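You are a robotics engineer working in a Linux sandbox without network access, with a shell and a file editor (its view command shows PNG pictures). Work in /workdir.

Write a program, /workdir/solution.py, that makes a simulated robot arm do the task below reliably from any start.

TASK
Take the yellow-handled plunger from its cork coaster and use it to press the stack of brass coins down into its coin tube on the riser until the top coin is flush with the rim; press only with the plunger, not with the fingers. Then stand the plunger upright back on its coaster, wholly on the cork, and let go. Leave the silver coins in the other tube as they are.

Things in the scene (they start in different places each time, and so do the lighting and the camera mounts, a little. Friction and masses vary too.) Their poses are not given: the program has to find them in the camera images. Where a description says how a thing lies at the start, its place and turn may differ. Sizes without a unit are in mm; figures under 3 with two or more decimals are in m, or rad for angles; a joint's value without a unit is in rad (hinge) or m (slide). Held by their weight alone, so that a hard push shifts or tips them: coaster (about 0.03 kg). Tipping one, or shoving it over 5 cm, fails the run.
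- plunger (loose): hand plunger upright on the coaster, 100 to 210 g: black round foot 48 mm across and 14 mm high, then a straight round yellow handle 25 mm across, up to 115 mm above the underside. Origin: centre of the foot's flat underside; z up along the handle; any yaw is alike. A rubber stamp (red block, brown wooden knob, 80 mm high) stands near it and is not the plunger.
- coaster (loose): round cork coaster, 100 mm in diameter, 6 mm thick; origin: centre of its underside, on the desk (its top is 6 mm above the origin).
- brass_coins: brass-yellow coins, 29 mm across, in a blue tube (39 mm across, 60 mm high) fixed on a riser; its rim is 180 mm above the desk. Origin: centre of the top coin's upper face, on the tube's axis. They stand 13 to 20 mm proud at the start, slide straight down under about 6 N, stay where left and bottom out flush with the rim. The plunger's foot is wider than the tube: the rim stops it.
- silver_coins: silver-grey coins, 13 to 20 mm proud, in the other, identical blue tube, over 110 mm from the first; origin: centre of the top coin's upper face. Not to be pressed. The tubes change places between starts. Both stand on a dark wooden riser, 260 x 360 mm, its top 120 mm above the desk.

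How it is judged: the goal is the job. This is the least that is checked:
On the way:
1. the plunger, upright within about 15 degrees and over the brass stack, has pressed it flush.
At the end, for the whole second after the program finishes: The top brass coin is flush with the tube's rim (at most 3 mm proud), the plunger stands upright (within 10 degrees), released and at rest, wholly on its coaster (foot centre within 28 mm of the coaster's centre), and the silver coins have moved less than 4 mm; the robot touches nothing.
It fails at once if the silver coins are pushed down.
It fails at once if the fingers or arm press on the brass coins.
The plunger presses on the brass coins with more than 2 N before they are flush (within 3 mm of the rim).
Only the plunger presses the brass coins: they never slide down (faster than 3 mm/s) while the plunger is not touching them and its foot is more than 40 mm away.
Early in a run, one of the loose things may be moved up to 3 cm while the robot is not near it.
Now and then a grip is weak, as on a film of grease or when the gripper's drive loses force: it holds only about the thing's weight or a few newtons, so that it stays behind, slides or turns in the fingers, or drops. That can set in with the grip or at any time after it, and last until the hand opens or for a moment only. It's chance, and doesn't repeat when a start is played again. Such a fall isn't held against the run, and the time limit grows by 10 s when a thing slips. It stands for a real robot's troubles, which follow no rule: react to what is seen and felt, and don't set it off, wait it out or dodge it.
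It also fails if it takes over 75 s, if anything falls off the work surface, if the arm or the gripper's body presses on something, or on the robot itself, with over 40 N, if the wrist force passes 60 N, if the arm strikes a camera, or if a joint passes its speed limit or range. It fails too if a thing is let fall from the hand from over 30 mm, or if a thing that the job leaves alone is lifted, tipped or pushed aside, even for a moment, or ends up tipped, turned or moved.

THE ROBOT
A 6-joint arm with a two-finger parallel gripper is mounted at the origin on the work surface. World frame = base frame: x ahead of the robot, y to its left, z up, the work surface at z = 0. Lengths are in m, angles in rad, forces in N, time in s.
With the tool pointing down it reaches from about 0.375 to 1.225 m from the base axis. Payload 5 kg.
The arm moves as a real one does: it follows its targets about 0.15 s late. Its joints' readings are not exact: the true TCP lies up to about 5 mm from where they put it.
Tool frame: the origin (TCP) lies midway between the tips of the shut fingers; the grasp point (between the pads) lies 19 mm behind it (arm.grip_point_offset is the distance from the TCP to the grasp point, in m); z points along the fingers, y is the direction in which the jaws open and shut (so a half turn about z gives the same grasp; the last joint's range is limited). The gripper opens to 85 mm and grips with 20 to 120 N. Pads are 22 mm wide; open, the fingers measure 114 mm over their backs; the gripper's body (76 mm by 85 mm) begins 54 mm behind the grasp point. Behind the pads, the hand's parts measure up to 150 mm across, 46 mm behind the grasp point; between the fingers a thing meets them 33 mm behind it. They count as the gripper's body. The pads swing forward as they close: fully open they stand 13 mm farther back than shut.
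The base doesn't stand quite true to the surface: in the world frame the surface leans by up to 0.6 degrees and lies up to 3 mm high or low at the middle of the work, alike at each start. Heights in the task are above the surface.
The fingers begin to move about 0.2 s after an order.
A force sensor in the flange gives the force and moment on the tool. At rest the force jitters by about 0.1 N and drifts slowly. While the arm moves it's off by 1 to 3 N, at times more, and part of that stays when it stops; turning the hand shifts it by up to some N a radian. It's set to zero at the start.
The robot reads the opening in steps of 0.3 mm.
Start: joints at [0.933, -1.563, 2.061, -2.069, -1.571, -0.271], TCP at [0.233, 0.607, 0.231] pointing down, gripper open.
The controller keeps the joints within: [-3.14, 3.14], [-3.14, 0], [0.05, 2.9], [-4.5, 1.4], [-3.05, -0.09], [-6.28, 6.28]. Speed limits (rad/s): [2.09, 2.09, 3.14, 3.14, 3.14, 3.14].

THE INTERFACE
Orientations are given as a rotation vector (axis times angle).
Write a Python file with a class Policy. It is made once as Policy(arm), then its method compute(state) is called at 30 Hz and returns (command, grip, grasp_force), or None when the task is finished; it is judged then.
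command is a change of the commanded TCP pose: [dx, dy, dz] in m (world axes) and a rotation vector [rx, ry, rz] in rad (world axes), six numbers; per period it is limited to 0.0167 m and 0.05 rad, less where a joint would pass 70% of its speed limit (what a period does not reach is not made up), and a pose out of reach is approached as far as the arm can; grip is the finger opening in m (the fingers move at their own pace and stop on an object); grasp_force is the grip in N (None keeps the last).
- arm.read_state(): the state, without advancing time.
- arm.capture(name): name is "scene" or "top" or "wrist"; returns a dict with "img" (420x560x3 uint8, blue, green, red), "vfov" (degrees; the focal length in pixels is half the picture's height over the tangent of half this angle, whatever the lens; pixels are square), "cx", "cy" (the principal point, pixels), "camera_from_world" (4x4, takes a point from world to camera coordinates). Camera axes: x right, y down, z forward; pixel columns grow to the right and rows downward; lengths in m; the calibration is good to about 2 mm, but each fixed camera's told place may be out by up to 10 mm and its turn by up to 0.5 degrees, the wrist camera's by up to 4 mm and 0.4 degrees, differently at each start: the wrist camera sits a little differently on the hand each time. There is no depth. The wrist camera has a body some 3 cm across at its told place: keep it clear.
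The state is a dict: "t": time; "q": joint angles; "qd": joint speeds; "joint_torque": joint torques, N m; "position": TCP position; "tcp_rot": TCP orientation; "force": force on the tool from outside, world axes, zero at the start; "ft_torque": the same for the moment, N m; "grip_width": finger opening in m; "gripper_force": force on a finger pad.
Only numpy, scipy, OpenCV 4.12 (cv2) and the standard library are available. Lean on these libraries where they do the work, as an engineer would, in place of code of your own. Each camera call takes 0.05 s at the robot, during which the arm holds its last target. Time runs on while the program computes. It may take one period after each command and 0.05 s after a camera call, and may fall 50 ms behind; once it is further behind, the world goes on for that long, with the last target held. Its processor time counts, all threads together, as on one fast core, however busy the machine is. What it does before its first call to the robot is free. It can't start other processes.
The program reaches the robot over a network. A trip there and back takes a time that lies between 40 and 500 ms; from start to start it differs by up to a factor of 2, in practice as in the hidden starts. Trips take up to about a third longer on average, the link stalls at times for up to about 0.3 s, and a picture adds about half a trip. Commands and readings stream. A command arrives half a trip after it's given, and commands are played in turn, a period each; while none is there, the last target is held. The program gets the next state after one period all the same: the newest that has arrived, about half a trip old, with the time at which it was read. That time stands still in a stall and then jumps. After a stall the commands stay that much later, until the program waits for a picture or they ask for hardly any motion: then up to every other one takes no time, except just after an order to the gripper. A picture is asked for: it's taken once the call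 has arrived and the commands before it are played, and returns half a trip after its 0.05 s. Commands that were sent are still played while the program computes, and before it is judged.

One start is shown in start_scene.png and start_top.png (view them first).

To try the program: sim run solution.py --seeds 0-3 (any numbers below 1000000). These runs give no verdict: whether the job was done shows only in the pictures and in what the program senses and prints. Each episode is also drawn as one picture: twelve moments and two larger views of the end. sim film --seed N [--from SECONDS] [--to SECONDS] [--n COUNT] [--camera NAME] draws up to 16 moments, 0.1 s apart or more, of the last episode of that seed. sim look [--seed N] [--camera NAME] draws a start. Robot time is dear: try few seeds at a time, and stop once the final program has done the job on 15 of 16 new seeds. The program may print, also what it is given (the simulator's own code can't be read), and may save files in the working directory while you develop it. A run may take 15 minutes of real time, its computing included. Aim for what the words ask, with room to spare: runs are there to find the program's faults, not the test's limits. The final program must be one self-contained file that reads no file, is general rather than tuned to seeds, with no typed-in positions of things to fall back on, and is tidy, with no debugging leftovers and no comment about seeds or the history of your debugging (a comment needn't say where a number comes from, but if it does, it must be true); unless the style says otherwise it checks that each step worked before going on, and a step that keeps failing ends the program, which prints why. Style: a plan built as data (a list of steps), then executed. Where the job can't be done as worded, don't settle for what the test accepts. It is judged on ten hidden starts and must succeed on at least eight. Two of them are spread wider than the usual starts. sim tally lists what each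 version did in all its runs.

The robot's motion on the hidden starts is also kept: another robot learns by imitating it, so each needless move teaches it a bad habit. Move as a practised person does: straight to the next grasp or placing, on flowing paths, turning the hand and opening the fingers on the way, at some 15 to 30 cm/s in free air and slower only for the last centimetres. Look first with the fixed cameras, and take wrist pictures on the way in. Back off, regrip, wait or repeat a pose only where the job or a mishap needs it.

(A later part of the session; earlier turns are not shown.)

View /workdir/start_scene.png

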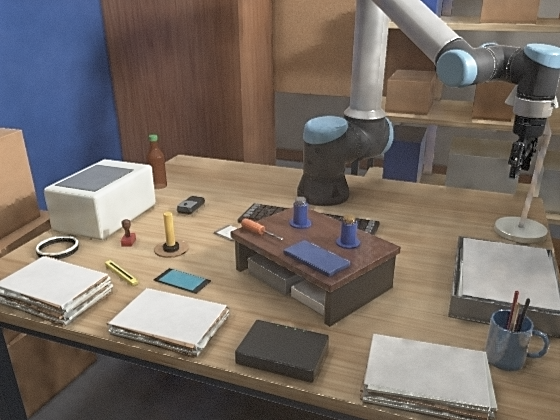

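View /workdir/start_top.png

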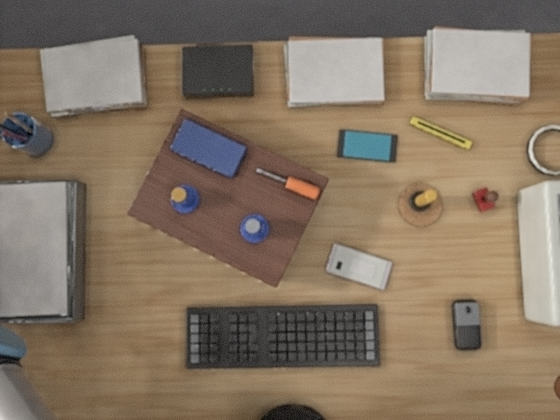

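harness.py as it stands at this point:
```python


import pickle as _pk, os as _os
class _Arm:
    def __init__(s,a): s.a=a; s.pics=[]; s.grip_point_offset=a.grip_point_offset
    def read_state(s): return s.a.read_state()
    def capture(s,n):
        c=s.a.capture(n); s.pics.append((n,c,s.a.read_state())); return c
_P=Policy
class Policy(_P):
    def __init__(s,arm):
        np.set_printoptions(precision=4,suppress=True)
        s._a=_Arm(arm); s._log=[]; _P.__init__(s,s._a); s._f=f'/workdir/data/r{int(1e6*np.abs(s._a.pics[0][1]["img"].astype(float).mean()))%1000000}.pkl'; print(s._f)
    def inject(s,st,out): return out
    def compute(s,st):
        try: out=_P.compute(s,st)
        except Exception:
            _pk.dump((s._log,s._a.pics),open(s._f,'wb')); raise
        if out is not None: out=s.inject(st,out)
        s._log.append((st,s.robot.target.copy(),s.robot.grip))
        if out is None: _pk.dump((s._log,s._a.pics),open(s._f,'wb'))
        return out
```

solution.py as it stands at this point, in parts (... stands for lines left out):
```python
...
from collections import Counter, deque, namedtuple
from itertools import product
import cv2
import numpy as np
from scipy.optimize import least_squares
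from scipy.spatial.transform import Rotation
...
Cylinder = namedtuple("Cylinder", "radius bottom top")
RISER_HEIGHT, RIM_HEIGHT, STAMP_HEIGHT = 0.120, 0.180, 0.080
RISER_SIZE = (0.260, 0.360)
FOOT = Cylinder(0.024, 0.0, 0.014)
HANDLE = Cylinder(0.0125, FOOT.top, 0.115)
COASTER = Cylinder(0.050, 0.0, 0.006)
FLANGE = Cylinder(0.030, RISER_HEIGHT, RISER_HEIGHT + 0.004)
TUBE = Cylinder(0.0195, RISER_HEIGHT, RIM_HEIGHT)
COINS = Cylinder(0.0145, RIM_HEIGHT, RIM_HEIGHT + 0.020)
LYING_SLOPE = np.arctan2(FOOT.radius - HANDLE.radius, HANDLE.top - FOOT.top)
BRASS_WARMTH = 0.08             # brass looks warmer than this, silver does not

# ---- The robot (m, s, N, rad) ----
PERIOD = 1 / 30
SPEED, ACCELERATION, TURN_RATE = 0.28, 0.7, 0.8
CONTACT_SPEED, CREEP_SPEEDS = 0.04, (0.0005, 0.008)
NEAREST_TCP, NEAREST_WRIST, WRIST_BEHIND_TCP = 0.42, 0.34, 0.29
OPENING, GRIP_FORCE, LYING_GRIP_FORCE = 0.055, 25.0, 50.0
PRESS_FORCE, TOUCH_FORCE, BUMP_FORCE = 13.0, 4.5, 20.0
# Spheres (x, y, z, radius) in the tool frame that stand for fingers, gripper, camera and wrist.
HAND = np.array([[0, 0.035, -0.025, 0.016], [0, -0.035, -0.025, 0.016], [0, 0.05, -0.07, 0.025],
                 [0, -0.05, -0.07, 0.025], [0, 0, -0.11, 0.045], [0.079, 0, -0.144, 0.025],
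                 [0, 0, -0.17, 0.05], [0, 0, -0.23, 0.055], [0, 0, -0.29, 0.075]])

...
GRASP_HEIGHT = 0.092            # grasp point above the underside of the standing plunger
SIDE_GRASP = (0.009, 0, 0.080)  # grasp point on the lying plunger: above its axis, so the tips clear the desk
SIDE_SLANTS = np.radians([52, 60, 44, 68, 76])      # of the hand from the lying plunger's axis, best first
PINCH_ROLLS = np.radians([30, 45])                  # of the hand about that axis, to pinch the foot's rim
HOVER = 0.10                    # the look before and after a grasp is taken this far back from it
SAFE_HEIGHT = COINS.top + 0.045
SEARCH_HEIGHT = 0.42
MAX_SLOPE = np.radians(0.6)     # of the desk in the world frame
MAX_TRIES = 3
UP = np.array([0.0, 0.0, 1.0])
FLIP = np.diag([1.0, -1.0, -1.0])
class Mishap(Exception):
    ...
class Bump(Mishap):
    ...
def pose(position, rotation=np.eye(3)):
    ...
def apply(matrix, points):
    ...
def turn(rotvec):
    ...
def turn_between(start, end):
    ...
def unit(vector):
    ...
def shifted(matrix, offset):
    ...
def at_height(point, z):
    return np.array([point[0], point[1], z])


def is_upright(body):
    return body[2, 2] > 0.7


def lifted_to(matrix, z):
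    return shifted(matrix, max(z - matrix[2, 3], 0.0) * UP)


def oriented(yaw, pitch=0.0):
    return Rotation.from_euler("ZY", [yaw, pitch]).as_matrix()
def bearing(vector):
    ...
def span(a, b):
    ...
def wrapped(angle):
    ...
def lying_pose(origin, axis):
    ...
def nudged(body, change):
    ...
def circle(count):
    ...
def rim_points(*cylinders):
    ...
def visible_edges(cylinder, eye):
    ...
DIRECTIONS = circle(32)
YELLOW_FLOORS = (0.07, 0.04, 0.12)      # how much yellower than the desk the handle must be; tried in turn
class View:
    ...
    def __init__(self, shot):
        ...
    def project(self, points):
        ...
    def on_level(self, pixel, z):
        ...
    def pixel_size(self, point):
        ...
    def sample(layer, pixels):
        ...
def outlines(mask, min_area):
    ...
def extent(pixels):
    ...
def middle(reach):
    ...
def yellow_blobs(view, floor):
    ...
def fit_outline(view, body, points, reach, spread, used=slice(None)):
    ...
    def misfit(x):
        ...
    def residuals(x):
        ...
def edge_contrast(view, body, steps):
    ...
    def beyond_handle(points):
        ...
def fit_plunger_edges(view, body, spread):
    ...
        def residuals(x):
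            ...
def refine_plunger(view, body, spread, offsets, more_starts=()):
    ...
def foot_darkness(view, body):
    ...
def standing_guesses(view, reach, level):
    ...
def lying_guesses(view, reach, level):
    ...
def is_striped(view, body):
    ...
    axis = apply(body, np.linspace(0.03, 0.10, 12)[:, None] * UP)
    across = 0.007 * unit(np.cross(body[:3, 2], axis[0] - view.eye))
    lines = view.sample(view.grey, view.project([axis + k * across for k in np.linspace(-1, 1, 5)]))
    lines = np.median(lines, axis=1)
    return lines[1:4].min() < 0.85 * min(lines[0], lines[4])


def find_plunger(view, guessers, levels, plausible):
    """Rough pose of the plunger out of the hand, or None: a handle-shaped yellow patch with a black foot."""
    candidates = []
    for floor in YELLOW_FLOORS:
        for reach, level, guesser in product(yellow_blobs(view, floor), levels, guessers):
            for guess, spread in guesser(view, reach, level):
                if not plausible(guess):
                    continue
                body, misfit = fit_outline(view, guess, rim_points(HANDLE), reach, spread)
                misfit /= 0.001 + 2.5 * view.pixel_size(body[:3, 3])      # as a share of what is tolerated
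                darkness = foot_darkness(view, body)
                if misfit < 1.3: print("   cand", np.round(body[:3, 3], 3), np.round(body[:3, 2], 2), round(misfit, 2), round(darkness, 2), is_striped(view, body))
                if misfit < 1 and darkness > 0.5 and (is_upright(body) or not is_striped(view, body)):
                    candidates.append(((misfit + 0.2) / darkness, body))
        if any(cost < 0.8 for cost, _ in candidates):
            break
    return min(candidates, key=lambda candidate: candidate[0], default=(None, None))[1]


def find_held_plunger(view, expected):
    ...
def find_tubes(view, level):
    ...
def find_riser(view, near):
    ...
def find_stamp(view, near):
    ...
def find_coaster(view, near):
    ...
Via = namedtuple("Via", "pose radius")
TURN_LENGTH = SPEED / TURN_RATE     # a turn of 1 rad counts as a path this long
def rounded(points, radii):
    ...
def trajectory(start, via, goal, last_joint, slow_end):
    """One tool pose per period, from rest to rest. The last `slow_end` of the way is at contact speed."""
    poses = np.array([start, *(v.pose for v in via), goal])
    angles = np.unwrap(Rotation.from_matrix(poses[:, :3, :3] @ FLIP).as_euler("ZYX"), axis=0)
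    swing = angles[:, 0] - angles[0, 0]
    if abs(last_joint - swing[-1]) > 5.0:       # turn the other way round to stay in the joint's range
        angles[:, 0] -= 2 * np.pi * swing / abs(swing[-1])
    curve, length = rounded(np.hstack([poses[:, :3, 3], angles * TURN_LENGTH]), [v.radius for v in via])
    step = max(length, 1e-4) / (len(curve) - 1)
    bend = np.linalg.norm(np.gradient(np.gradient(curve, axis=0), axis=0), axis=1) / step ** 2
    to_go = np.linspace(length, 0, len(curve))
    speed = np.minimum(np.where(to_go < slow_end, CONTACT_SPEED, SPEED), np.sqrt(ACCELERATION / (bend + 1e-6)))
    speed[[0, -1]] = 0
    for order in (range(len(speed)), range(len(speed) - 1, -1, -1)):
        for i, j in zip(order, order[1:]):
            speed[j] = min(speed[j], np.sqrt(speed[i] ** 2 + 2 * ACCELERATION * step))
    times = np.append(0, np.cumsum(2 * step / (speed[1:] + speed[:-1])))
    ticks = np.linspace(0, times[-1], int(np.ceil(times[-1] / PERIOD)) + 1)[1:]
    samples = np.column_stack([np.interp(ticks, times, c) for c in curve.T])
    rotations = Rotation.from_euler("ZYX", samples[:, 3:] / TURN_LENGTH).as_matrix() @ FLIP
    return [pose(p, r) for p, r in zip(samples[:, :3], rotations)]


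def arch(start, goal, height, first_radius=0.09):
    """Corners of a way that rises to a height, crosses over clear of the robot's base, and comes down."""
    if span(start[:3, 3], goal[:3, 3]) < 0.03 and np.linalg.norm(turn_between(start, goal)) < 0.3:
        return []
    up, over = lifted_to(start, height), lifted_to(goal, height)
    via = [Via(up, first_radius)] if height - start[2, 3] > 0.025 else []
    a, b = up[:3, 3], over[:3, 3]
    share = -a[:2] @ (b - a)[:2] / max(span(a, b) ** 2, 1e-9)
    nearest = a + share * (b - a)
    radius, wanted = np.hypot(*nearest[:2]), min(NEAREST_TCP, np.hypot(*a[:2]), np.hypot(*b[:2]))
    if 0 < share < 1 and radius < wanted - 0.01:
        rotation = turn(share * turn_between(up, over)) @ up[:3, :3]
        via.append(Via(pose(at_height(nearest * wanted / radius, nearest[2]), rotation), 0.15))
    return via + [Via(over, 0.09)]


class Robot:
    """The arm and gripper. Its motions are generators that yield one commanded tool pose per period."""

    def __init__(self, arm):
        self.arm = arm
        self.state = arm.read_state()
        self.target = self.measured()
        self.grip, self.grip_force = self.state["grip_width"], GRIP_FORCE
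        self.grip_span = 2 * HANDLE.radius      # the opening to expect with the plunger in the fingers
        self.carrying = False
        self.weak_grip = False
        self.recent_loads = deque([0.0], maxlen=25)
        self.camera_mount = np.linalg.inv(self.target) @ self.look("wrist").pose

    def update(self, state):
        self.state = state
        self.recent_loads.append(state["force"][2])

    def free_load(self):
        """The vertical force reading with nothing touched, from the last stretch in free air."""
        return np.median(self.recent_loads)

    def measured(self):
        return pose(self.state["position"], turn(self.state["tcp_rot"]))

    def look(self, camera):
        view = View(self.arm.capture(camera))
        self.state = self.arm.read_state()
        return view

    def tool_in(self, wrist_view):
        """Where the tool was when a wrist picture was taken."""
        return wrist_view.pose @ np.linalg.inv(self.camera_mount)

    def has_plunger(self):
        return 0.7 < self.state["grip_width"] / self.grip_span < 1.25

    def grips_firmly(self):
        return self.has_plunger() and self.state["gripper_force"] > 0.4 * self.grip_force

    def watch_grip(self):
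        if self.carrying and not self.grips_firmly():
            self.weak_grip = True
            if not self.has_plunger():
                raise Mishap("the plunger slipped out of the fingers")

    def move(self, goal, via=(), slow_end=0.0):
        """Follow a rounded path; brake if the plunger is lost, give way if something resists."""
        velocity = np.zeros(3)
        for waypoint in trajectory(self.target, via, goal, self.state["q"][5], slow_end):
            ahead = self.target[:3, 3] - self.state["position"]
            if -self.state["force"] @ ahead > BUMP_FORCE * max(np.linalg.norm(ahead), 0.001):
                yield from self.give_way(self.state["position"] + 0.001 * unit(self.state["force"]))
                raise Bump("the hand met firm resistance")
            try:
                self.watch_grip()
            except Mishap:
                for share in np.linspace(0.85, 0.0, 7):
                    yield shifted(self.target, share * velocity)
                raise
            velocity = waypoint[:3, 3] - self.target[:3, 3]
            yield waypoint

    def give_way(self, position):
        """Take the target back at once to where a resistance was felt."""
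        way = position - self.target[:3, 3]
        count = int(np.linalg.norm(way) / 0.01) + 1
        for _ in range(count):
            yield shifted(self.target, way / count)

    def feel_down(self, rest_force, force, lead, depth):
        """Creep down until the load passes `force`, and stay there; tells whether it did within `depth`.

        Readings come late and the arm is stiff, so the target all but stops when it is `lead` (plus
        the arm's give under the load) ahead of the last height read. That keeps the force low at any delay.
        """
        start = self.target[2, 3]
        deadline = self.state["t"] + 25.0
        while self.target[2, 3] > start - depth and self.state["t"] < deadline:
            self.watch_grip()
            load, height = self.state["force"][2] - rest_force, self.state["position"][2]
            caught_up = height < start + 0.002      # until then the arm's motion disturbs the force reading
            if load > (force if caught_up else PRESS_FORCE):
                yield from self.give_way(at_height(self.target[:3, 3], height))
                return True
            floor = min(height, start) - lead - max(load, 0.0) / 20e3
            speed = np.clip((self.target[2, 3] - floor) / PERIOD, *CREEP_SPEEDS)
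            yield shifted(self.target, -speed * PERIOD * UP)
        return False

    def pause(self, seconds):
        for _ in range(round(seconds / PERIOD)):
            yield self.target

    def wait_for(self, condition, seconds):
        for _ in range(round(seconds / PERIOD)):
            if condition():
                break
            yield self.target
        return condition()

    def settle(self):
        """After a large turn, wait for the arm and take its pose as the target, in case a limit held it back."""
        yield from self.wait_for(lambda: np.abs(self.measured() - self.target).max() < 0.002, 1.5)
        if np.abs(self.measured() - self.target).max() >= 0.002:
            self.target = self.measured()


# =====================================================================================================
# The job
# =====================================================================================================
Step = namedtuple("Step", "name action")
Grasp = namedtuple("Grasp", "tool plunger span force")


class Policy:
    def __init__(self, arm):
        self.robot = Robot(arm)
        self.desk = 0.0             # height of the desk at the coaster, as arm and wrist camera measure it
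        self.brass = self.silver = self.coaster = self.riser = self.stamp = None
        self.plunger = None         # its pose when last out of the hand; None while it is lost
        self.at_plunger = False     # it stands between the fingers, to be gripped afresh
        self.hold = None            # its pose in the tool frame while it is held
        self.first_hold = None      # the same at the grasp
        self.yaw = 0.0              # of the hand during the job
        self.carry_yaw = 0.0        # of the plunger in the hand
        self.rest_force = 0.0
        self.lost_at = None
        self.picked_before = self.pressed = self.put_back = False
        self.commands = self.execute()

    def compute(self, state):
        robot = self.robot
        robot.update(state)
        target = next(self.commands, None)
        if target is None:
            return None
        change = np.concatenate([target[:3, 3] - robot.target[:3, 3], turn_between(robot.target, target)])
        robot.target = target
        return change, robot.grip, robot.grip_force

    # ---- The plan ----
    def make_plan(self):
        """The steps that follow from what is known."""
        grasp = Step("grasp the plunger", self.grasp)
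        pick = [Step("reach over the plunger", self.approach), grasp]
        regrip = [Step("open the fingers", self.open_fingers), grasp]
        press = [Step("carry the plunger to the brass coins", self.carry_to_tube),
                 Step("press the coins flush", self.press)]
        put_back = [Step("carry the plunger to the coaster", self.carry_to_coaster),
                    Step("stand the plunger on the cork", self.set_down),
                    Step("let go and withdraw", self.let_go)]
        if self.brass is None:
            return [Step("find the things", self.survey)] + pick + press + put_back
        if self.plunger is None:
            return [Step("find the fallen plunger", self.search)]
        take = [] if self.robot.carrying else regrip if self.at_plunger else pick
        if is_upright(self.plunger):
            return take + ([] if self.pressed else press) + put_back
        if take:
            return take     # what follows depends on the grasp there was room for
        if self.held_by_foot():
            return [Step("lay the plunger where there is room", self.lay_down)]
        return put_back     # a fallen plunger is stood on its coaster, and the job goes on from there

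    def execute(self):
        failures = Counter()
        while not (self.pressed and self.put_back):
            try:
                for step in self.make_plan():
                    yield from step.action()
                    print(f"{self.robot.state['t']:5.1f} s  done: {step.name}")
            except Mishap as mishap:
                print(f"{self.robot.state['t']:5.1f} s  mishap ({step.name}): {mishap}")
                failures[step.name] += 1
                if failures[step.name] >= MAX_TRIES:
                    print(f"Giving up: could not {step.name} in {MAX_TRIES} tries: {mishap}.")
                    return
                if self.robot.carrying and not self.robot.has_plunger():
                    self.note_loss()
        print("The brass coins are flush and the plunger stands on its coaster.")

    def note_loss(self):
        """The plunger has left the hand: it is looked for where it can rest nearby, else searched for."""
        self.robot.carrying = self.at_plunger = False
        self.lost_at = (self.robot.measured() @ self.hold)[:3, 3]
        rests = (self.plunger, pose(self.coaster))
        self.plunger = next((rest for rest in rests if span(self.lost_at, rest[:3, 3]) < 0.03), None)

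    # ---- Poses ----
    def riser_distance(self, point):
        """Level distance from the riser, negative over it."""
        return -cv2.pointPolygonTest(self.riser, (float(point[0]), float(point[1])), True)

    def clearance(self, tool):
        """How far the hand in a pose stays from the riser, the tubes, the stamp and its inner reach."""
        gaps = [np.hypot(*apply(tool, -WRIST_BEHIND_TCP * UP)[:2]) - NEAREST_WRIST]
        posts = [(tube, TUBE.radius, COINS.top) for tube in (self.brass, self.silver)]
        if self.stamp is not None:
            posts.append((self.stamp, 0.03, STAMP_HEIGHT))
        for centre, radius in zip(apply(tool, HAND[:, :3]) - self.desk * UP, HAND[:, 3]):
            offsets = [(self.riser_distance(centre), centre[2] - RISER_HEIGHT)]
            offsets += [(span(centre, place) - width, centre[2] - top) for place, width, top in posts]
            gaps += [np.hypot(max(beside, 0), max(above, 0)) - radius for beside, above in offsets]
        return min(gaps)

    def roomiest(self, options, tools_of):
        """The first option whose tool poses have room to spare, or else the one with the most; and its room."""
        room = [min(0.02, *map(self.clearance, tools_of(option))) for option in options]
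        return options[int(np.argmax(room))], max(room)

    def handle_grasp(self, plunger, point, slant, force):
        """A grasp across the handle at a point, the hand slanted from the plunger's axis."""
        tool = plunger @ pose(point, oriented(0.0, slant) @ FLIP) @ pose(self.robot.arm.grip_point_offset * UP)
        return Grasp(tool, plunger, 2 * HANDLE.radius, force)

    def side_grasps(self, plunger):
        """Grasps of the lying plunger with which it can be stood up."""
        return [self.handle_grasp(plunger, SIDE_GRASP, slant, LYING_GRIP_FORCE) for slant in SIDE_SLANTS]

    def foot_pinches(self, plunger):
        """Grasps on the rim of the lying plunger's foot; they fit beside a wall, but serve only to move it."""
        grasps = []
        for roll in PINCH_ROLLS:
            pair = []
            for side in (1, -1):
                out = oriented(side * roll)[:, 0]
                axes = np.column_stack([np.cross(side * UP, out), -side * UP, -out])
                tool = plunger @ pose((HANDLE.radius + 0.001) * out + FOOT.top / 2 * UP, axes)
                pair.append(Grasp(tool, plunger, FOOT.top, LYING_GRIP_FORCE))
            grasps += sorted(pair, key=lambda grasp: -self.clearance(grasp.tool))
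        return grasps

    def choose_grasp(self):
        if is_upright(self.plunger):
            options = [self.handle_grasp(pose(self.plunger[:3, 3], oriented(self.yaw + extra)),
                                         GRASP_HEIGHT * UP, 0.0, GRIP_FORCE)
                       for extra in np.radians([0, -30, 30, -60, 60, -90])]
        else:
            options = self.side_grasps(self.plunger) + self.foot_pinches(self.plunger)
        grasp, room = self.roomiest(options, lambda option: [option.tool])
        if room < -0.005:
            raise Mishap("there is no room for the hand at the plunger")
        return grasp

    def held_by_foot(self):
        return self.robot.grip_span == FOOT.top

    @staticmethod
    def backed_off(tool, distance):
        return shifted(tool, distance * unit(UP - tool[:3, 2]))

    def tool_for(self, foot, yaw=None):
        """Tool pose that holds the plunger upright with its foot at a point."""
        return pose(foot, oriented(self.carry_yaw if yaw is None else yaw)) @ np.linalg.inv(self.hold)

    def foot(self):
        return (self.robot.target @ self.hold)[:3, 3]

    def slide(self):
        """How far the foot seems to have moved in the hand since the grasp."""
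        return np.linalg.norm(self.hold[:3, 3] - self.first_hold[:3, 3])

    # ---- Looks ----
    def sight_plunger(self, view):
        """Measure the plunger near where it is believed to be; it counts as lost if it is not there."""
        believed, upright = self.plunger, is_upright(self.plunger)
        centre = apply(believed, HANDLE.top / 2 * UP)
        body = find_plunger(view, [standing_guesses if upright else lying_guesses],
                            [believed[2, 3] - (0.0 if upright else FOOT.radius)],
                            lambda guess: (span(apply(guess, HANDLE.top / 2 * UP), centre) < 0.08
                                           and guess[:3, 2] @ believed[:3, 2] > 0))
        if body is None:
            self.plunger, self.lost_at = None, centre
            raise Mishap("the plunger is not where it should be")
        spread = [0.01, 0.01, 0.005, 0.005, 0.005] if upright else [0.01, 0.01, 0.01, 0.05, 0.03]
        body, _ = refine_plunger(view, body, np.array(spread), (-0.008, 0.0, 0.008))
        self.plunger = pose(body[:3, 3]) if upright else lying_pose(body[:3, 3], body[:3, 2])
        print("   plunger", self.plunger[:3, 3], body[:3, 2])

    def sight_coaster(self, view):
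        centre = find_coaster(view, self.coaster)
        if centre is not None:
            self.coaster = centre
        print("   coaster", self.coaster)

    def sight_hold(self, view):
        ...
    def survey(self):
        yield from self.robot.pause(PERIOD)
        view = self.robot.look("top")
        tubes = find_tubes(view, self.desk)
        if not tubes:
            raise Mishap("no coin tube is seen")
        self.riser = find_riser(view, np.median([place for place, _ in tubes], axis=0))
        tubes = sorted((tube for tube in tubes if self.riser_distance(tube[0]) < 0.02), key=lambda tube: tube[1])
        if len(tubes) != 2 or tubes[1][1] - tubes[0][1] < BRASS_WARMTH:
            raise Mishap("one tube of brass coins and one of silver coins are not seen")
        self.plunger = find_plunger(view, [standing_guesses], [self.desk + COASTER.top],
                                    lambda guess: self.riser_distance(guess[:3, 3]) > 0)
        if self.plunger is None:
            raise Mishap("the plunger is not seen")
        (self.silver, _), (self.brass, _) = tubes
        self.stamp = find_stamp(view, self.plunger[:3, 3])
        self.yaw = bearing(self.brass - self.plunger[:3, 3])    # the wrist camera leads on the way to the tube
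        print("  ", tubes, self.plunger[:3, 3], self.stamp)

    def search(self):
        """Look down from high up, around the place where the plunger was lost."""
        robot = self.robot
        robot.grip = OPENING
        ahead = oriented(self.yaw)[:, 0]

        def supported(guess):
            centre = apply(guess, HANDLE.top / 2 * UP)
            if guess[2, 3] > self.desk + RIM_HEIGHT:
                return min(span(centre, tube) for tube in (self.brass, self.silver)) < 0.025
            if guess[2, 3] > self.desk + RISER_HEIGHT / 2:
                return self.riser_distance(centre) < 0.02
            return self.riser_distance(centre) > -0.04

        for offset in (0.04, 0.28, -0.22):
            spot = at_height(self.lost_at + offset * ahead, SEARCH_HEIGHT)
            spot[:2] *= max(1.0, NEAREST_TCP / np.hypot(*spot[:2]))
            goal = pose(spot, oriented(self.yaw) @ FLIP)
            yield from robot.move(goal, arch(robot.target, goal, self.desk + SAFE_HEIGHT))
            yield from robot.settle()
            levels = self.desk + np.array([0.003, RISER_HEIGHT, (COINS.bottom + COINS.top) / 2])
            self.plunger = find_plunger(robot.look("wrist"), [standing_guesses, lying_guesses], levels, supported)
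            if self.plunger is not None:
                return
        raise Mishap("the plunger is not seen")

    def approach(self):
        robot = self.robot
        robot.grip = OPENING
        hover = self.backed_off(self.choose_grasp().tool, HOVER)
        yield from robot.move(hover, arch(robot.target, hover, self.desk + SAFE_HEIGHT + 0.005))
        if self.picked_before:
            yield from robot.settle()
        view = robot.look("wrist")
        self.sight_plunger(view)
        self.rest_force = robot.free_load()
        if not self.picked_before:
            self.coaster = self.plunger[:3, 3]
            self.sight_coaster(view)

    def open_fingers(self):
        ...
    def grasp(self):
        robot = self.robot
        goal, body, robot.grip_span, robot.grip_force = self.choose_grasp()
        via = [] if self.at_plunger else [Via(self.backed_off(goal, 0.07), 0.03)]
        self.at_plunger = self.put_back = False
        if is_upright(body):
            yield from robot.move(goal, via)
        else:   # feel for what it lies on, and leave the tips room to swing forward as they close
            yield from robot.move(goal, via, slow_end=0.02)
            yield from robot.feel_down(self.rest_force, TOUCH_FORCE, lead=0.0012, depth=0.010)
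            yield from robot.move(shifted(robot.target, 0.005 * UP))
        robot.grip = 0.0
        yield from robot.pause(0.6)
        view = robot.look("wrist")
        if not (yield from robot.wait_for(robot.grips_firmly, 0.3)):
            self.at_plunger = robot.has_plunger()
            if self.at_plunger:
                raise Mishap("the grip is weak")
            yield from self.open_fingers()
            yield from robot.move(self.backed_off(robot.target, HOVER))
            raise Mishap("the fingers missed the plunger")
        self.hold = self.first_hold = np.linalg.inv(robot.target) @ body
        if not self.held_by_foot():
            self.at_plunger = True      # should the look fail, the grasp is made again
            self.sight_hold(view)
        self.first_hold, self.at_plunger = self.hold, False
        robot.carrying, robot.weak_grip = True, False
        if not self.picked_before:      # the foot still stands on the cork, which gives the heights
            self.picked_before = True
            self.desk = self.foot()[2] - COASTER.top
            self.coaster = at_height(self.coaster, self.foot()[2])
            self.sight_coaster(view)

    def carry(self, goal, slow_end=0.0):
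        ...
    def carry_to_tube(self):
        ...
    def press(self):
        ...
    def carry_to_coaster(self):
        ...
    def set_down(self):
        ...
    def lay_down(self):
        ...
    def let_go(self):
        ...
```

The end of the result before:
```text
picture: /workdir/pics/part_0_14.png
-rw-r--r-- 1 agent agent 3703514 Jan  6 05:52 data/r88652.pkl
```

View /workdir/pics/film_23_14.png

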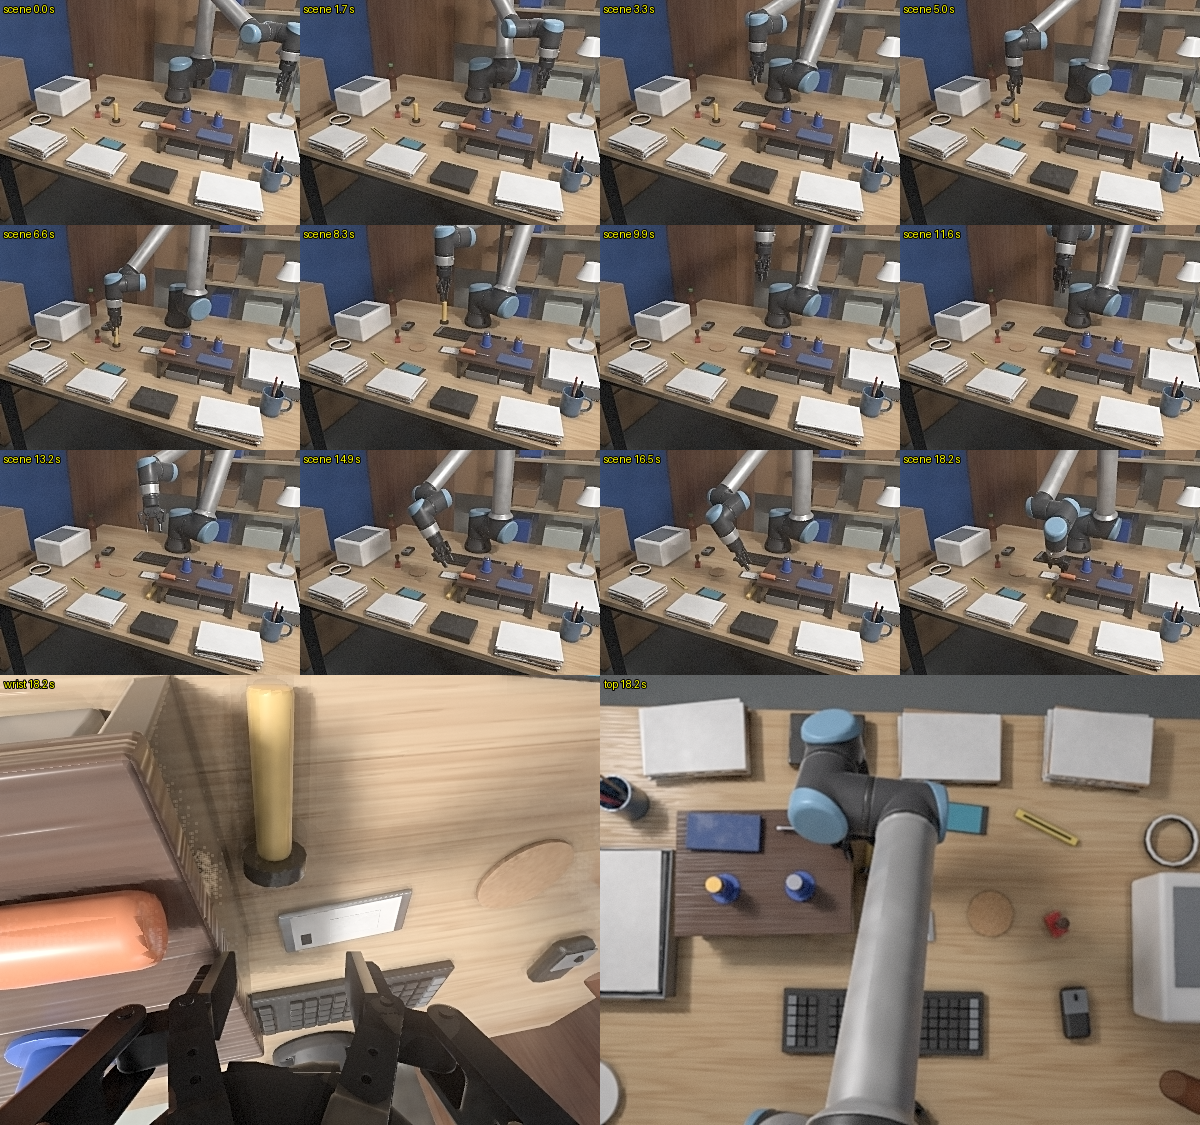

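```bash
cd /workdir; python3 - <<'E'
s=open('solution.py').read()
def rep(a,b):
    global s
    assert s.count(a)==1,(s.count(a),a)
    s=s.replace(a,b)
rep("    if abs(last_joint - swing[-1]) > 5.0:       # turn the other way round to stay in the joint's range\n",
"    if abs(swing[-1]) > 1.2 and abs(last_joint - swing[-1]) > 4.4:     # go the other way round: joint range\n")
rep('''        via = [] if self.at_plunger else [Via(self.backed_off(goal, 0.07), 0.03)]
''','''        if self.at_plunger:
            via = []
        elif is_upright(body):
            via = [Via(self.backed_off(goal, 0.07), 0.03)]
        else:   # the closer look may have called for another grasp
            hover = self.backed_off(goal, HOVER)
            via = arch(robot.target, hover, self.desk + SAFE_HEIGHT) + [Via(hover, 0.02)]
''')
open('solution.py','w').write(s)
E
cat solution.py harness.py drop.py | sed 's/AT0/35/; s/ATN/40/' > dev.py; sim run dev.py --seeds 14 | grep -v -E "score|held|cand"; cat solution.py harness.py drop.py | sed 's/AT0/45/; s/ATN/40/' > dev.py; sim run dev.py --seeds 16-17 | grep -v -E "score|held|cand"
```

```text
seed 14: ran (64.38 s, 0.48 s of it while the program computed)
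  peaks (forces smoothed over 0.04 s; joint_speed as a share of its limit): {'wrist_N': 21.09, 'joint_speed': 0.45}
  printed:
    /workdir/data/r88652.pkl
    drop at 47
       [(array([0.5229, 0.1996, 0.    ]), np.float32(-0.019300833)), (array([0.5143, 0.3521, 0.    ]), np.float32(0.28828213))] [ 0.4881 -0.2147  0.006 ] [ 0.4636 -0.3475  0.0267]
      0.5 s  done: find the things
       plunger [ 0.4875 -0.226  -0.0026] [-0.0028  0.0064  1.    ]
       coaster [ 0.4845 -0.217  -0.0026]
      4.5 s  done: reach over the plunger
       hold [ 1.  -0.1 68. ] [-0.  -0.2]
       coaster [ 0.4865 -0.216   0.0027]
      6.2 s  done: grasp the plunger
      8.4 s  mishap (carry the plunger to the brass coins): the plunger slipped out of the fingers
      9.8 s  done: find the fallen plunger
       plunger [0.6011 0.0548 0.0216] [ 0.9931 -0.0965 -0.0668]
     15.4 s  done: reach over the plunger
     18.4 s  done: grasp the plunger
     26.0 s  done: lay the plunger where there is room
       plunger [ 0.4879 -0.221   0.0272] [ 0.9926 -0.0669 -0.1018]
     30.4 s  done: reach over the plunger
       hold [61.8  0.2 33.3] [-45.2   0.3]
     35.4 s  done: grasp the plunger
       hold [63.2  0.1 32.6] [-48.   -0.5]
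       coaster [ 0.4865 -0.215   0.0027]
     40.8 s  done: carry the plunger to the coaster
       touch 0.0023920370306496075
     43.3 s  done: stand the plunger on the cork
       plunger [ 0.4865 -0.2144  0.0044] [ 0.0007 -0.0108  0.9999]
       coaster [ 0.4865 -0.216   0.0027]
     44.9 s  done: let go and withdraw
       plunger [ 0.4843 -0.2157 -0.0003] [-0.0006  0.0082  1.    ]
     47.8 s  done: reach over the plunger
       hold [ 0.3 -0.1 70.3] [-0.  -0.2]
     49.5 s  done: grasp the plunger
       hold [ 0.   0.  70.6] [-0.1 -0.3]
     52.9 s  done: carry the plunger to the brass coins
       stop 0.004337347191884611 0.009226289204208383
     55.8 s  done: press the coins flush
       hold [ 0.1  0.  70.8] [-0.1 -0.3]
       coaster [ 0.4855 -0.216   0.0027]
     59.5 s  done: carry the plunger to the coaster
       touch -0.0004411675256006109
     61.5 s  done: stand the plunger on the cork
       plunger [ 0.4848 -0.2162 -0.0016] [-0.0013  0.0042  1.    ]
       coaster [ 0.4855 -0.216   0.0027]
     62.9 s  done: let go and withdraw
    The brass coins are flush and the plunger stands on its coaster.
seed 14 drawn, picture: /workdir/pics/film_24_14.png
1 run
seed 16: stopped at 16.25 s: the force at the wrist passed 60 N (16.25 s, 0.3 s of it while the program computed)
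  peaks (forces smoothed over 0.04 s; joint_speed as a share of its limit): {'wrist_N': 62.65, 'joint_speed': 0.33}
  printed:
    /workdir/data/r679265.pkl
    drop at 70
       [(array([0.6147, 0.2121, 0.    ]), np.float32(-0.009250066)), (array([0.5861, 0.0654, 0.    ]), np.float32(0.29932028))] [ 0.4893 -0.2105  0.006 ] [ 0.5037 -0.3359  0.0267]
      0.6 s  done: find the things
       plunger [ 0.4925 -0.2025 -0.0004] [-0.003   0.0075  1.    ]
       coaster [ 0.4995 -0.1995 -0.0004]
      4.7 s  done: reach over the plunger
       hold [ 0.9 -1.4 68.5] [-0.  -0.4]
       coaster [ 0.4995 -0.1985  0.0044]
      6.5 s  done: grasp the plunger
       hold [ 0.7 -1.3 68.5] [-0.1 -0.5]
      9.1 s  done: carry the plunger to the brass coins
     10.1 s  mishap (press the coins flush): the plunger slipped out of the fingers
     11.7 s  done: find the fallen plunger
       plunger [ 0.5832 -0.0529 -0.0125] [ 0.1242 -0.9876 -0.0965]
     15.0 s  done: reach over the plunger
seed 17: ran (70.78 s, 0.49 s of it while the program computed)
  peaks (forces smoothed over 0.04 s; joint_speed as a share of its limit): {'wrist_N': 22.62, 'joint_speed': 0.48}
  printed:
    /workdir/data/r586286.pkl
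    drop at 51
       [(array([0.5668, 0.2952, 0.    ]), np.float32(-0.013296224)), (array([0.5866, 0.156 , 0.    ]), np.float32(0.29487693))] [ 0.4326 -0.2823  0.0061] [ 0.4168 -0.4061  0.0267]
      0.6 s  done: find the things
       plunger [ 0.4421 -0.2917  0.0004] [-0.0062  0.0148  0.9999]
       coaster [ 0.4361 -0.2957  0.0004]
      4.9 s  done: reach over the plunger
       hold [ 1.  -1.1 69.5] [-0.  -0.6]
       coaster [ 0.4361 -0.2947  0.0042]
      6.7 s  done: grasp the plunger
      9.2 s  mishap (carry the plunger to the brass coins): the plunger slipped out of the fingers
     10.7 s  done: find the fallen plunger
       plunger [ 0.4658 -0.0151  0.0223] [-0.9318  0.361  -0.0376]
     16.3 s  done: reach over the plunger
     21.6 s  done: grasp the plunger
     28.1 s  done: lay the plunger where there is room
       plunger [ 0.4375 -0.2942  0.0345] [-0.1354  0.971  -0.1971]
     32.8 s  done: reach over the plunger
       hold [60.5 -0.9 39.1] [-45.1  -0.7]
     38.5 s  done: grasp the plunger
       hold [60.4 -0.8 39.3] [-45.2  -1.3]
       coaster [ 0.4421 -0.2987  0.0042]
     44.2 s  done: carry the plunger to the coaster
       touch -0.0013945493521544394
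     48.0 s  done: stand the plunger on the cork
       plunger [ 0.4375 -0.2978 -0.0034] [0.0079 0.0057 1.    ]
       coaster [ 0.4421 -0.2987  0.0042]
     49.6 s  done: let go and withdraw
       plunger [ 0.4394 -0.2986  0.0012] [-0.0075 -0.0023  1.    ]
     53.5 s  done: reach over the plunger
       hold [ 0.5 -1.  70.2] [-0.  -0.5]
     55.2 s  done: grasp the plunger
       hold [-0.1 -0.9 71.3] [-0.1 -0.7]
     58.6 s  done: carry the plunger to the brass coins
       stop 0.0037407311776985475 0.009143005609005097
     61.8 s  done: press the coins flush
       hold [ 0.2 -1.  71.1] [-0.1 -0.6]
       coaster [ 0.4361 -0.2947  0.0042]
     65.2 s  done: carry the plunger to the coaster
       touch -0.0007846049296407337
     67.7 s  done: stand the plunger on the cork
       plunger [ 0.4363 -0.2944  0.0032] [-0.0055  0.0044  1.    ]
       coaster [ 0.4351 -0.2947  0.0042]
     69.3 s  done: let go and withdraw
    The brass coins are flush and the plunger stands on its coaster.
seed 16 drawn, picture: /workdir/pics/film_26_16.png
seed 17 drawn, picture: /workdir/pics/film_26_17.png
2 run
```

```bash
cd /workdir; sim film --seed 16 --from 11.5 --to 16.25 --n 12 --camera wrist
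```

View /workdir/pics/part_0_16.png

View /workdir/pics/film_26_17.png

```text
picture: /workdir/pics/part_1_16.png
```

```text
The path /workdir/pics/part_0_16.png does not exist. Please provide a valid path.
```

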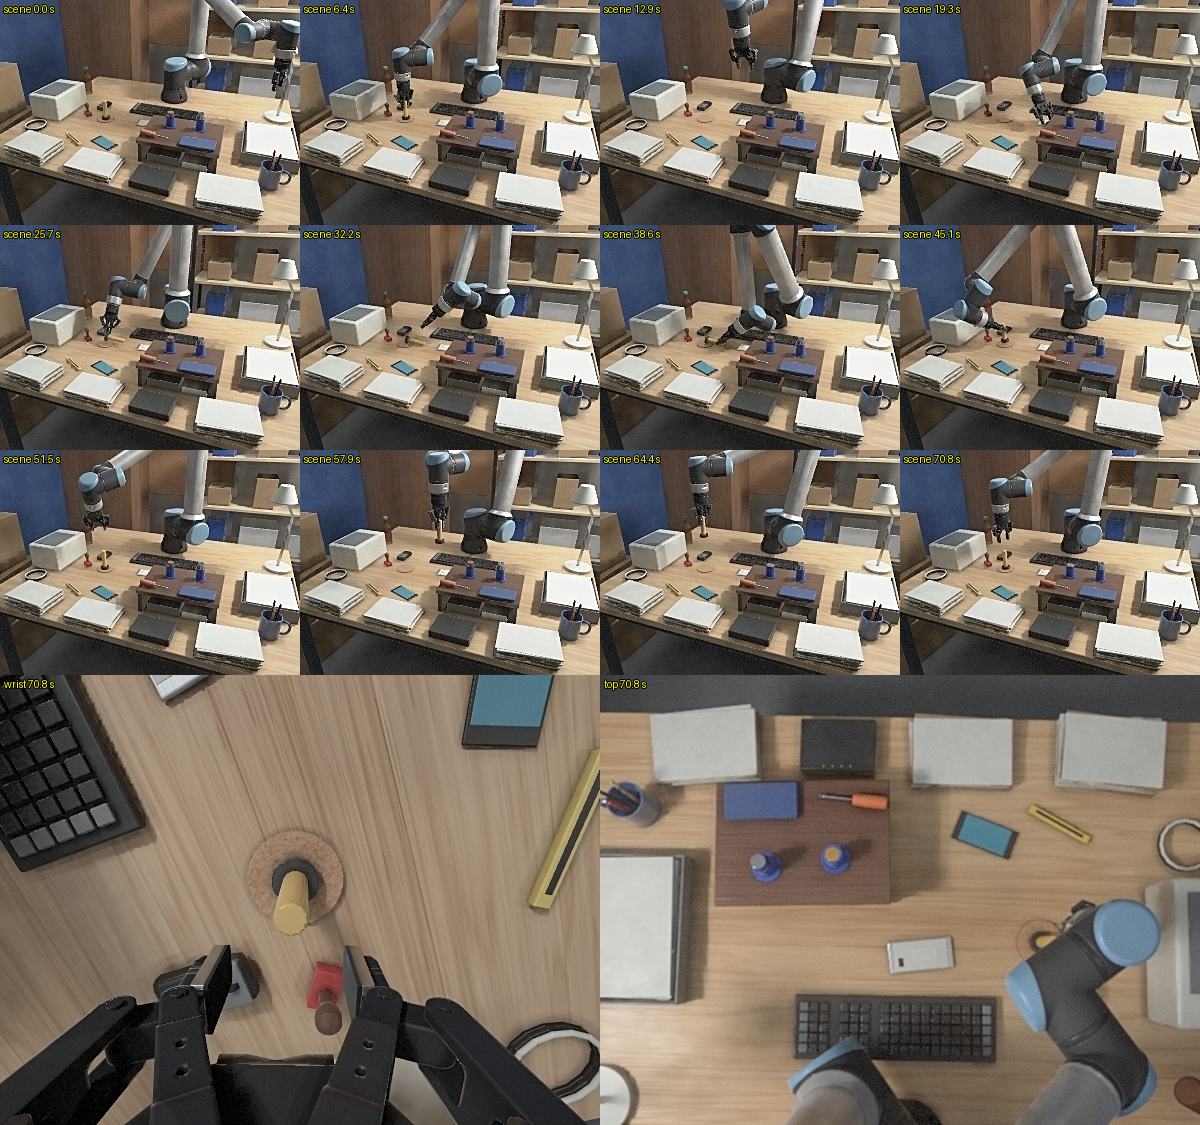

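View /workdir/pics/part_1_16.png

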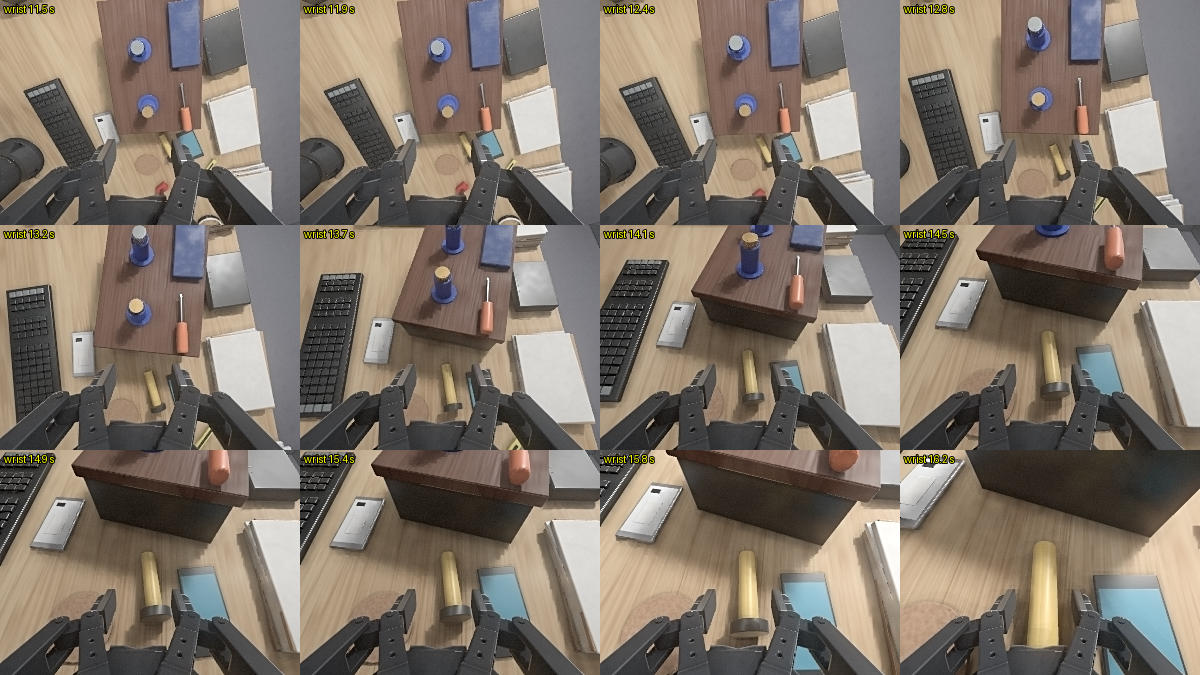

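```bash
cd /workdir; python3 - <<'E'
s=open('solution.py').read()
def rep(a,b):
    global s
    assert s.count(a)==1,(s.count(a),a)
    s=s.replace(a,b)
def between(a,b,new):
    global s
    i=s.index(a); j=s.index(b,i); s=s[:i]+new+s[j:]
rep('''def find_plunger(view, guessers, levels, plausible):
    """Rough pose of the plunger out of the hand, or None: a handle-shaped yellow patch with a black foot."""''','''def find_plunger(view, guessers, levels, plausible):
    """Rough poses, best first, for the plunger out of the hand: a handle-shaped yellow patch with a black foot."""''')
rep("    return min(candidates, key=lambda candidate: candidate[0], default=(None, None))[1]","    return [body for _, body in sorted(candidates, key=lambda candidate: candidate[0])]")
between("    def sight_plunger","    def sight_coaster",'''    def sight_plunger(self, view):
        """Measure the plunger near where it is believed to be; it counts as lost if it is not there."""
        upright = is_upright(self.plunger)
        centre = middle_of(self.plunger)
        level = self.plunger[2, 3] if upright else self.desk + RISER_HEIGHT * (centre[2] > RISER_HEIGHT)
        bodies = find_plunger(view, [standing_guesses if upright else lying_guesses], [level],
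                              lambda guess: span(middle_of(guess), centre) < 0.08)
        if not bodies:
            self.plunger, self.lost_at = None, centre
            raise Mishap("the plunger is not where it should be")
        spread = np.array([0.01, 0.01, 0.005, 0.005, 0.005] if upright else [0.01, 0.01, 0.01, 0.05, 0.03])
        fits = [refine_plunger(view, body, spread, (-0.008, 0.0, 0.008)) for body in bodies[:3]]
        print("   fits", [(np.round(f[0][:3, 2], 1), round(float(f[1]), 3)) for f in fits])
        body = max(fits, key=lambda fit: fit[1])[0]
        if upright:
            self.plunger = pose(body[:3, 3])
        else:   # it cannot lie lower than its support
            origin = view.on_level(view.project(body[:3, 3]), max(body[2, 3], level + FOOT.radius - 0.002))
            self.plunger = lying_pose(origin, body[:3, 2])
        print("   plunger", self.plunger[:3, 3], body[:3, 2])

''')
rep("def lifted_to(",'''def middle_of(plunger):
    return apply(plunger, HANDLE.top / 2 * UP)


def lifted_to(''')
rep("centre = apply(guess, HANDLE.top / 2 * UP)","centre = middle_of(guess)")
between("        self.plunger = find_plunger(view, [standing_guesses], [self.desk + COASTER.top]","        (self.silver, _)",'''        plungers = find_plunger(view, [standing_guesses], [self.desk + COASTER.top],
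                                lambda guess: self.riser_distance(guess[:3, 3]) > 0)
        if not plungers:
            raise Mishap("the plunger is not seen")
        self.plunger = plungers[0]
''')
rep('''            self.plunger = find_plunger(robot.look("wrist"), [standing_guesses, lying_guesses], levels, supported)
            if self.plunger is not None:
                return''','''            plungers = find_plunger(robot.look("wrist"), [standing_guesses, lying_guesses], levels, supported)
            if plungers:
                self.plunger = plungers[0]
                return''')
rep("for offset in (0.04, 0.28, -0.22):","for offset in (0.0, 0.25, -0.22):")
rep('''        robot.grip = OPENING
        ahead''','''        robot.grip = WIDEST_OPENING     # the fingers then hide the least
        ahead''')
rep("OPENING, GRIP_FORCE, LYING_GRIP_FORCE = 0.055, 25.0, 50.0","OPENING, WIDEST_OPENING = 0.055, 0.085\nGRIP_FORCE, LYING_GRIP_FORCE = 25.0, 50.0")
open('solution.py','w').write(s)
h=open('harness.py').read()
h=h.replace("        if out is None: _pk","        if out is None or len(s._a.pics)!=getattr(s,'_np',0) and len(s._a.pics)>4 and SAVE: s._np=len(s._a.pics); _pk").replace("class _Arm","SAVE=False\nclass _Arm")
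open('harness.py','w').write(h)
E
cat solution.py harness.py drop.py | sed 's/AT0/45/; s/ATN/40/; s/SAVE=False/SAVE=True/' > dev.py; sim run dev.py --seeds 16 | grep -v -E "score|held|cand"
cat > drop2.py <<'E'
    def inject(s,st,out):
        if not hasattr(s,'_n'): s._n=0; s._at=3+int(s._f[15:-4])%45; print('drop at',s._at)
        if s._n or s.pressed: s._n+=1
        if s._at<=s._n<s._at+12: return out[0],0.034,out[2]
        return out
E
cat solution.py harness.py drop2.py | sed 's/SAVE=False/SAVE=True/' > dev.py; sim run dev.py --seeds 18-20 | grep -v -E "score|held|cand"
```

```text
seed 16: ran (71.78 s, 1.18 s of it while the program computed)
  peaks (forces smoothed over 0.04 s; joint_speed as a share of its limit): {'wrist_N': 21.49, 'joint_speed': 0.39}
  printed:
    /workdir/data/r679265.pkl
    drop at 70
       [(array([0.6147, 0.2121, 0.    ]), np.float32(-0.009250066)), (array([0.5861, 0.0654, 0.    ]), np.float32(0.29932028))] [ 0.4893 -0.2105  0.006 ] [ 0.5037 -0.3359  0.0267]
      0.6 s  done: find the things
       fits [(array([-0.,  0.,  1.]), 0.277)]
       plunger [ 0.4925 -0.2025 -0.0004] [-0.003   0.0075  1.    ]
       coaster [ 0.4995 -0.1995 -0.0004]
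      4.7 s  done: reach over the plunger
       hold [ 0.9 -1.4 68.5] [ 0.  -0.3]
       coaster [ 0.4995 -0.1985  0.0044]
      6.4 s  done: grasp the plunger
       hold [ 0.7 -1.3 68.5] [-0.  -0.5]
      9.1 s  done: carry the plunger to the brass coins
     10.1 s  mishap (press the coins flush): the plunger slipped out of the fingers
     11.7 s  done: find the fallen plunger
       fits [(array([0., 1., 0.]), 0.231), (array([-0.1, -1. , -0. ]), 0.17)]
       plunger [ 0.5846 -0.1843  0.0204] [0.0403 0.9991 0.0129]
     15.3 s  done: reach over the plunger
     19.4 s  done: grasp the plunger
     27.4 s  done: lay the plunger where there is room
       fits [(array([ 1. ,  0.2, -0.1]), 0.223)]
       plunger [ 0.5014 -0.2018  0.0273] [ 0.9686  0.2392 -0.0675]
     31.9 s  done: reach over the plunger
       hold [61.6 -0.3 33.3] [-45.2  -0.2]
     37.7 s  done: grasp the plunger
       hold [63.6 -0.2 31.2] [-48.4  -1.1]
       coaster [ 0.4875 -0.2005  0.0044]
     43.2 s  done: carry the plunger to the coaster
       touch 0.0019159216599312356
     46.8 s  done: stand the plunger on the cork
     48.4 s  mishap (let go and withdraw): the plunger is not where it should be
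     53.9 s  done: find the fallen plunger
       fits [(array([-0.,  0.,  1.]), 0.278)]
       plunger [ 0.4824 -0.2039  0.0013] [-0.0034  0.0099  0.9999]
     56.0 s  done: reach over the plunger
       hold [ 0.9 -1.2 70.3] [ 0.  -0.5]
     57.8 s  done: grasp the plunger
       hold [ 0.4 -1.1 71.2] [-0.  -0.6]
     60.3 s  done: carry the plunger to the brass coins
       stop 0.0021122355517278757 0.007125318570989872
     63.5 s  done: press the coins flush
       hold [ 0.6 -1.2 70.8] [-0.  -0.5]
       coaster [ 0.4835 -0.2025  0.0044]
     66.3 s  done: carry the plunger to the coaster
       touch -0.0006079477970498681
     68.7 s  done: stand the plunger on the cork
       fits [(array([-0.,  0.,  1.]), 0.277)]
       plunger [ 0.4832 -0.2027  0.0017] [-0.0029  0.0092  1.    ]
       coaster [ 0.4835 -0.2015  0.0044]
     70.3 s  done: let go and withdraw
    The brass coins are flush and the plunger stands on its coaster.
seed 16 drawn, picture: /workdir/pics/film_27_16.png
1 run
seed 18: ran (58.05 s, 0.71 s of it while the program computed)
  peaks (forces smoothed over 0.04 s; joint_speed as a share of its limit): {'wrist_N': 20.66, 'joint_speed': 0.35}
  printed:
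    /workdir/data/r754906.pkl
    drop at 34
       [(array([0.4923, 0.1207, 0.    ]), np.float32(-0.03008172)), (array([0.5588, 0.2587, 0.    ]), np.float32(0.29840782))] [ 0.5928 -0.1812  0.006 ] [ 0.5886 -0.3048  0.0267]
      0.6 s  done: find the things
       fits [(array([-0.,  0.,  1.]), 0.346)]
       plunger [ 0.5899 -0.1917  0.0003] [-0.0084  0.0029  1.    ]
       coaster [ 0.5829 -0.1847  0.0003]
      4.8 s  done: reach over the plunger
       hold [ 1.  -0.3 68.2] [-0.  -0.3]
       coaster [ 0.5839 -0.1837  0.0055]
      6.6 s  done: grasp the plunger
       hold [ 1.1 -0.2 67.9] [-0.1 -0.3]
      9.7 s  done: carry the plunger to the brass coins
       stop 0.003044430987761526 0.007882940548861229
     12.7 s  done: press the coins flush
     14.5 s  mishap (carry the plunger to the coaster): the plunger slipped out of the fingers
     16.0 s  done: find the fallen plunger
       fits [(array([-0.6,  0.8, -0.2]), 0.337), (array([ 0.6, -0.8,  0. ]), 0.226)]
       plunger [0.6281 0.0631 0.1521] [-0.627   0.7626 -0.1588]
     18.4 s  done: reach over the plunger
     25.5 s  done: grasp the plunger
     32.4 s  done: lay the plunger where there is room
       fits [(array([-0.9, -0.5, -0.1]), 0.284), (array([ 0.9,  0.5, -0.1]), 0.179)]
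       plunger [ 0.5798 -0.183   0.0241] [-0.8741 -0.4788 -0.0814]
     37.0 s  done: reach over the plunger
     42.6 s  mishap (grasp the plunger): the grip is weak
     43.1 s  done: open the fingers
       hold [62.7 -0.7 32.3] [-45.2   0.6]
     47.1 s  done: grasp the plunger
       hold [60.3 -0.7 35.6] [-46.6  -0.2]
       coaster [ 0.5839 -0.1807  0.0055]
     52.3 s  done: carry the plunger to the coaster
       touch 0.004290383995235153
     55.1 s  done: stand the plunger on the cork
       fits [(array([-0.,  0.,  1.]), 0.308)]
       plunger [ 0.5821 -0.1815  0.0073] [-0.0142  0.0032  0.9999]
       coaster [ 0.5829 -0.1807  0.0055]
     56.6 s  done: let go and withdraw
    The brass coins are flush and the plunger stands on its coaster.
seed 19: ran (24.73 s, 0.45 s of it while the program computed)
  peaks (forces smoothed over 0.04 s; joint_speed as a share of its limit): {'wrist_N': 21.63, 'joint_speed': 0.33}
  printed:
    /workdir/data/r90273.pkl
    drop at 6
       [(array([0.5998, 0.3085, 0.    ]), np.float32(0.0023440253)), (array([0.614 , 0.1459, 0.    ]), np.float32(0.2980975))] [ 0.4408 -0.2061  0.0061] [ 0.4293 -0.3307  0.0267]
      0.6 s  done: find the things
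       fits [(array([-0., -0.,  1.]), 0.283)]
       plunger [ 0.4275 -0.2149 -0.    ] [-0.0061 -0.      1.    ]
       coaster [ 0.4275 -0.2169 -0.    ]
      4.7 s  done: reach over the plunger
       hold [-0.1 -2.3 70.6] [-0.  -0.8]
       coaster [ 0.4285 -0.2119  0.0027]
      6.5 s  done: grasp the plunger
       hold [-0.7 -2.2 71.5] [-0.1 -0.8]
      9.4 s  done: carry the plunger to the brass coins
       stop 0.0035477408658691756 0.008186485309007431
     12.3 s  done: press the coins flush
     13.2 s  mishap (carry the plunger to the coaster): the plunger slipped out of the fingers
       fits [(array([-0.,  0.,  1.]), 0.363)]
       plunger [0.6091 0.1364 0.1783] [-0.0059  0.0017  1.    ]
     14.4 s  done: reach over the plunger
       hold [-0.  -2.3 70.6] [-0.  -0.7]
     16.2 s  done: grasp the plunger
       hold [-0.3 -2.5 71. ] [-0.1 -0.7]
       coaster [ 0.4255 -0.2099  0.0027]
     19.5 s  done: carry the plunger to the coaster
       touch -0.0007352466526262397
     21.7 s  done: stand the plunger on the cork
       fits [(array([-0., -0.,  1.]), 0.287)]
       plunger [ 0.4254 -0.2087  0.0025] [-0.0028 -0.0013  1.    ]
       coaster [ 0.4265 -0.2169  0.0027]
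     23.3 s  done: let go and withdraw
    The brass coins are flush and the plunger stands on its coaster.
seed 20: ran (40.23 s, 0.61 s of it while the program computed)
  peaks (forces smoothed over 0.04 s; joint_speed as a share of its limit): {'wrist_N': 22.61, 'joint_speed': 0.35}
  printed:
    /workdir/data/r173248.pkl
    drop at 46
       [(array([0.5419, 0.077 , 0.    ]), np.float32(-0.020852352)), (array([0.4818, 0.1953, 0.    ]), np.float32(0.30216894))] [ 0.4945 -0.2557  0.006 ] [ 0.5158 -0.3929  0.0267]
      0.6 s  done: find the things
       fits [(array([-0.,  0.,  1.]), 0.315)]
       plunger [ 0.4938 -0.2482  0.0012] [-0.0041  0.0146  0.9999]
       coaster [ 0.4908 -0.2452  0.0012]
      5.0 s  done: reach over the plunger
       hold [ 0.8 -0.6 70.9] [ 0.  -0.4]
       coaster [ 0.4918 -0.2442  0.0036]
      6.8 s  done: grasp the plunger
       hold [ 0.1 -0.5 72.3] [ 0.1 -0.5]
      9.9 s  done: carry the plunger to the brass coins
       stop 0.0013859028331721368 0.00927919462872107
     13.8 s  done: press the coins flush
     16.1 s  mishap (carry the plunger to the coaster): the plunger slipped out of the fingers
     17.7 s  done: find the fallen plunger
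       fits [(array([ 1.,  0., -0.]), 0.282)]
       plunger [ 0.5348 -0.1218  0.0232] [ 0.9986  0.0427 -0.0301]
     21.7 s  done: reach over the plunger
       hold [63.1  0.  34.7] [-47.1  -0.9]
     27.6 s  done: grasp the plunger
       hold [62.8 -0.3 33.7] [-47.1  -0.7]
       coaster [ 0.4928 -0.2452  0.0036]
     33.4 s  done: carry the plunger to the coaster
       touch -2.409416848454804e-05
     37.1 s  done: stand the plunger on the cork
       fits [(array([-0.,  0.,  1.]), 0.251), (array([-0., -0.,  1.]), 0.252)]
       plunger [ 0.4915 -0.2462  0.0037] [-0.0031 -0.0007  1.    ]
       coaster [ 0.4928 -0.2452  0.0036]
     38.7 s  done: let go and withdraw
    The brass coins are flush and the plunger stands on its coaster.
seed 18 drawn, picture: /workdir/pics/film_30_18.png
seed 19 drawn, picture: /workdir/pics/film_30_19.png
seed 20 drawn, picture: /workdir/pics/film_30_20.png
3 run
```

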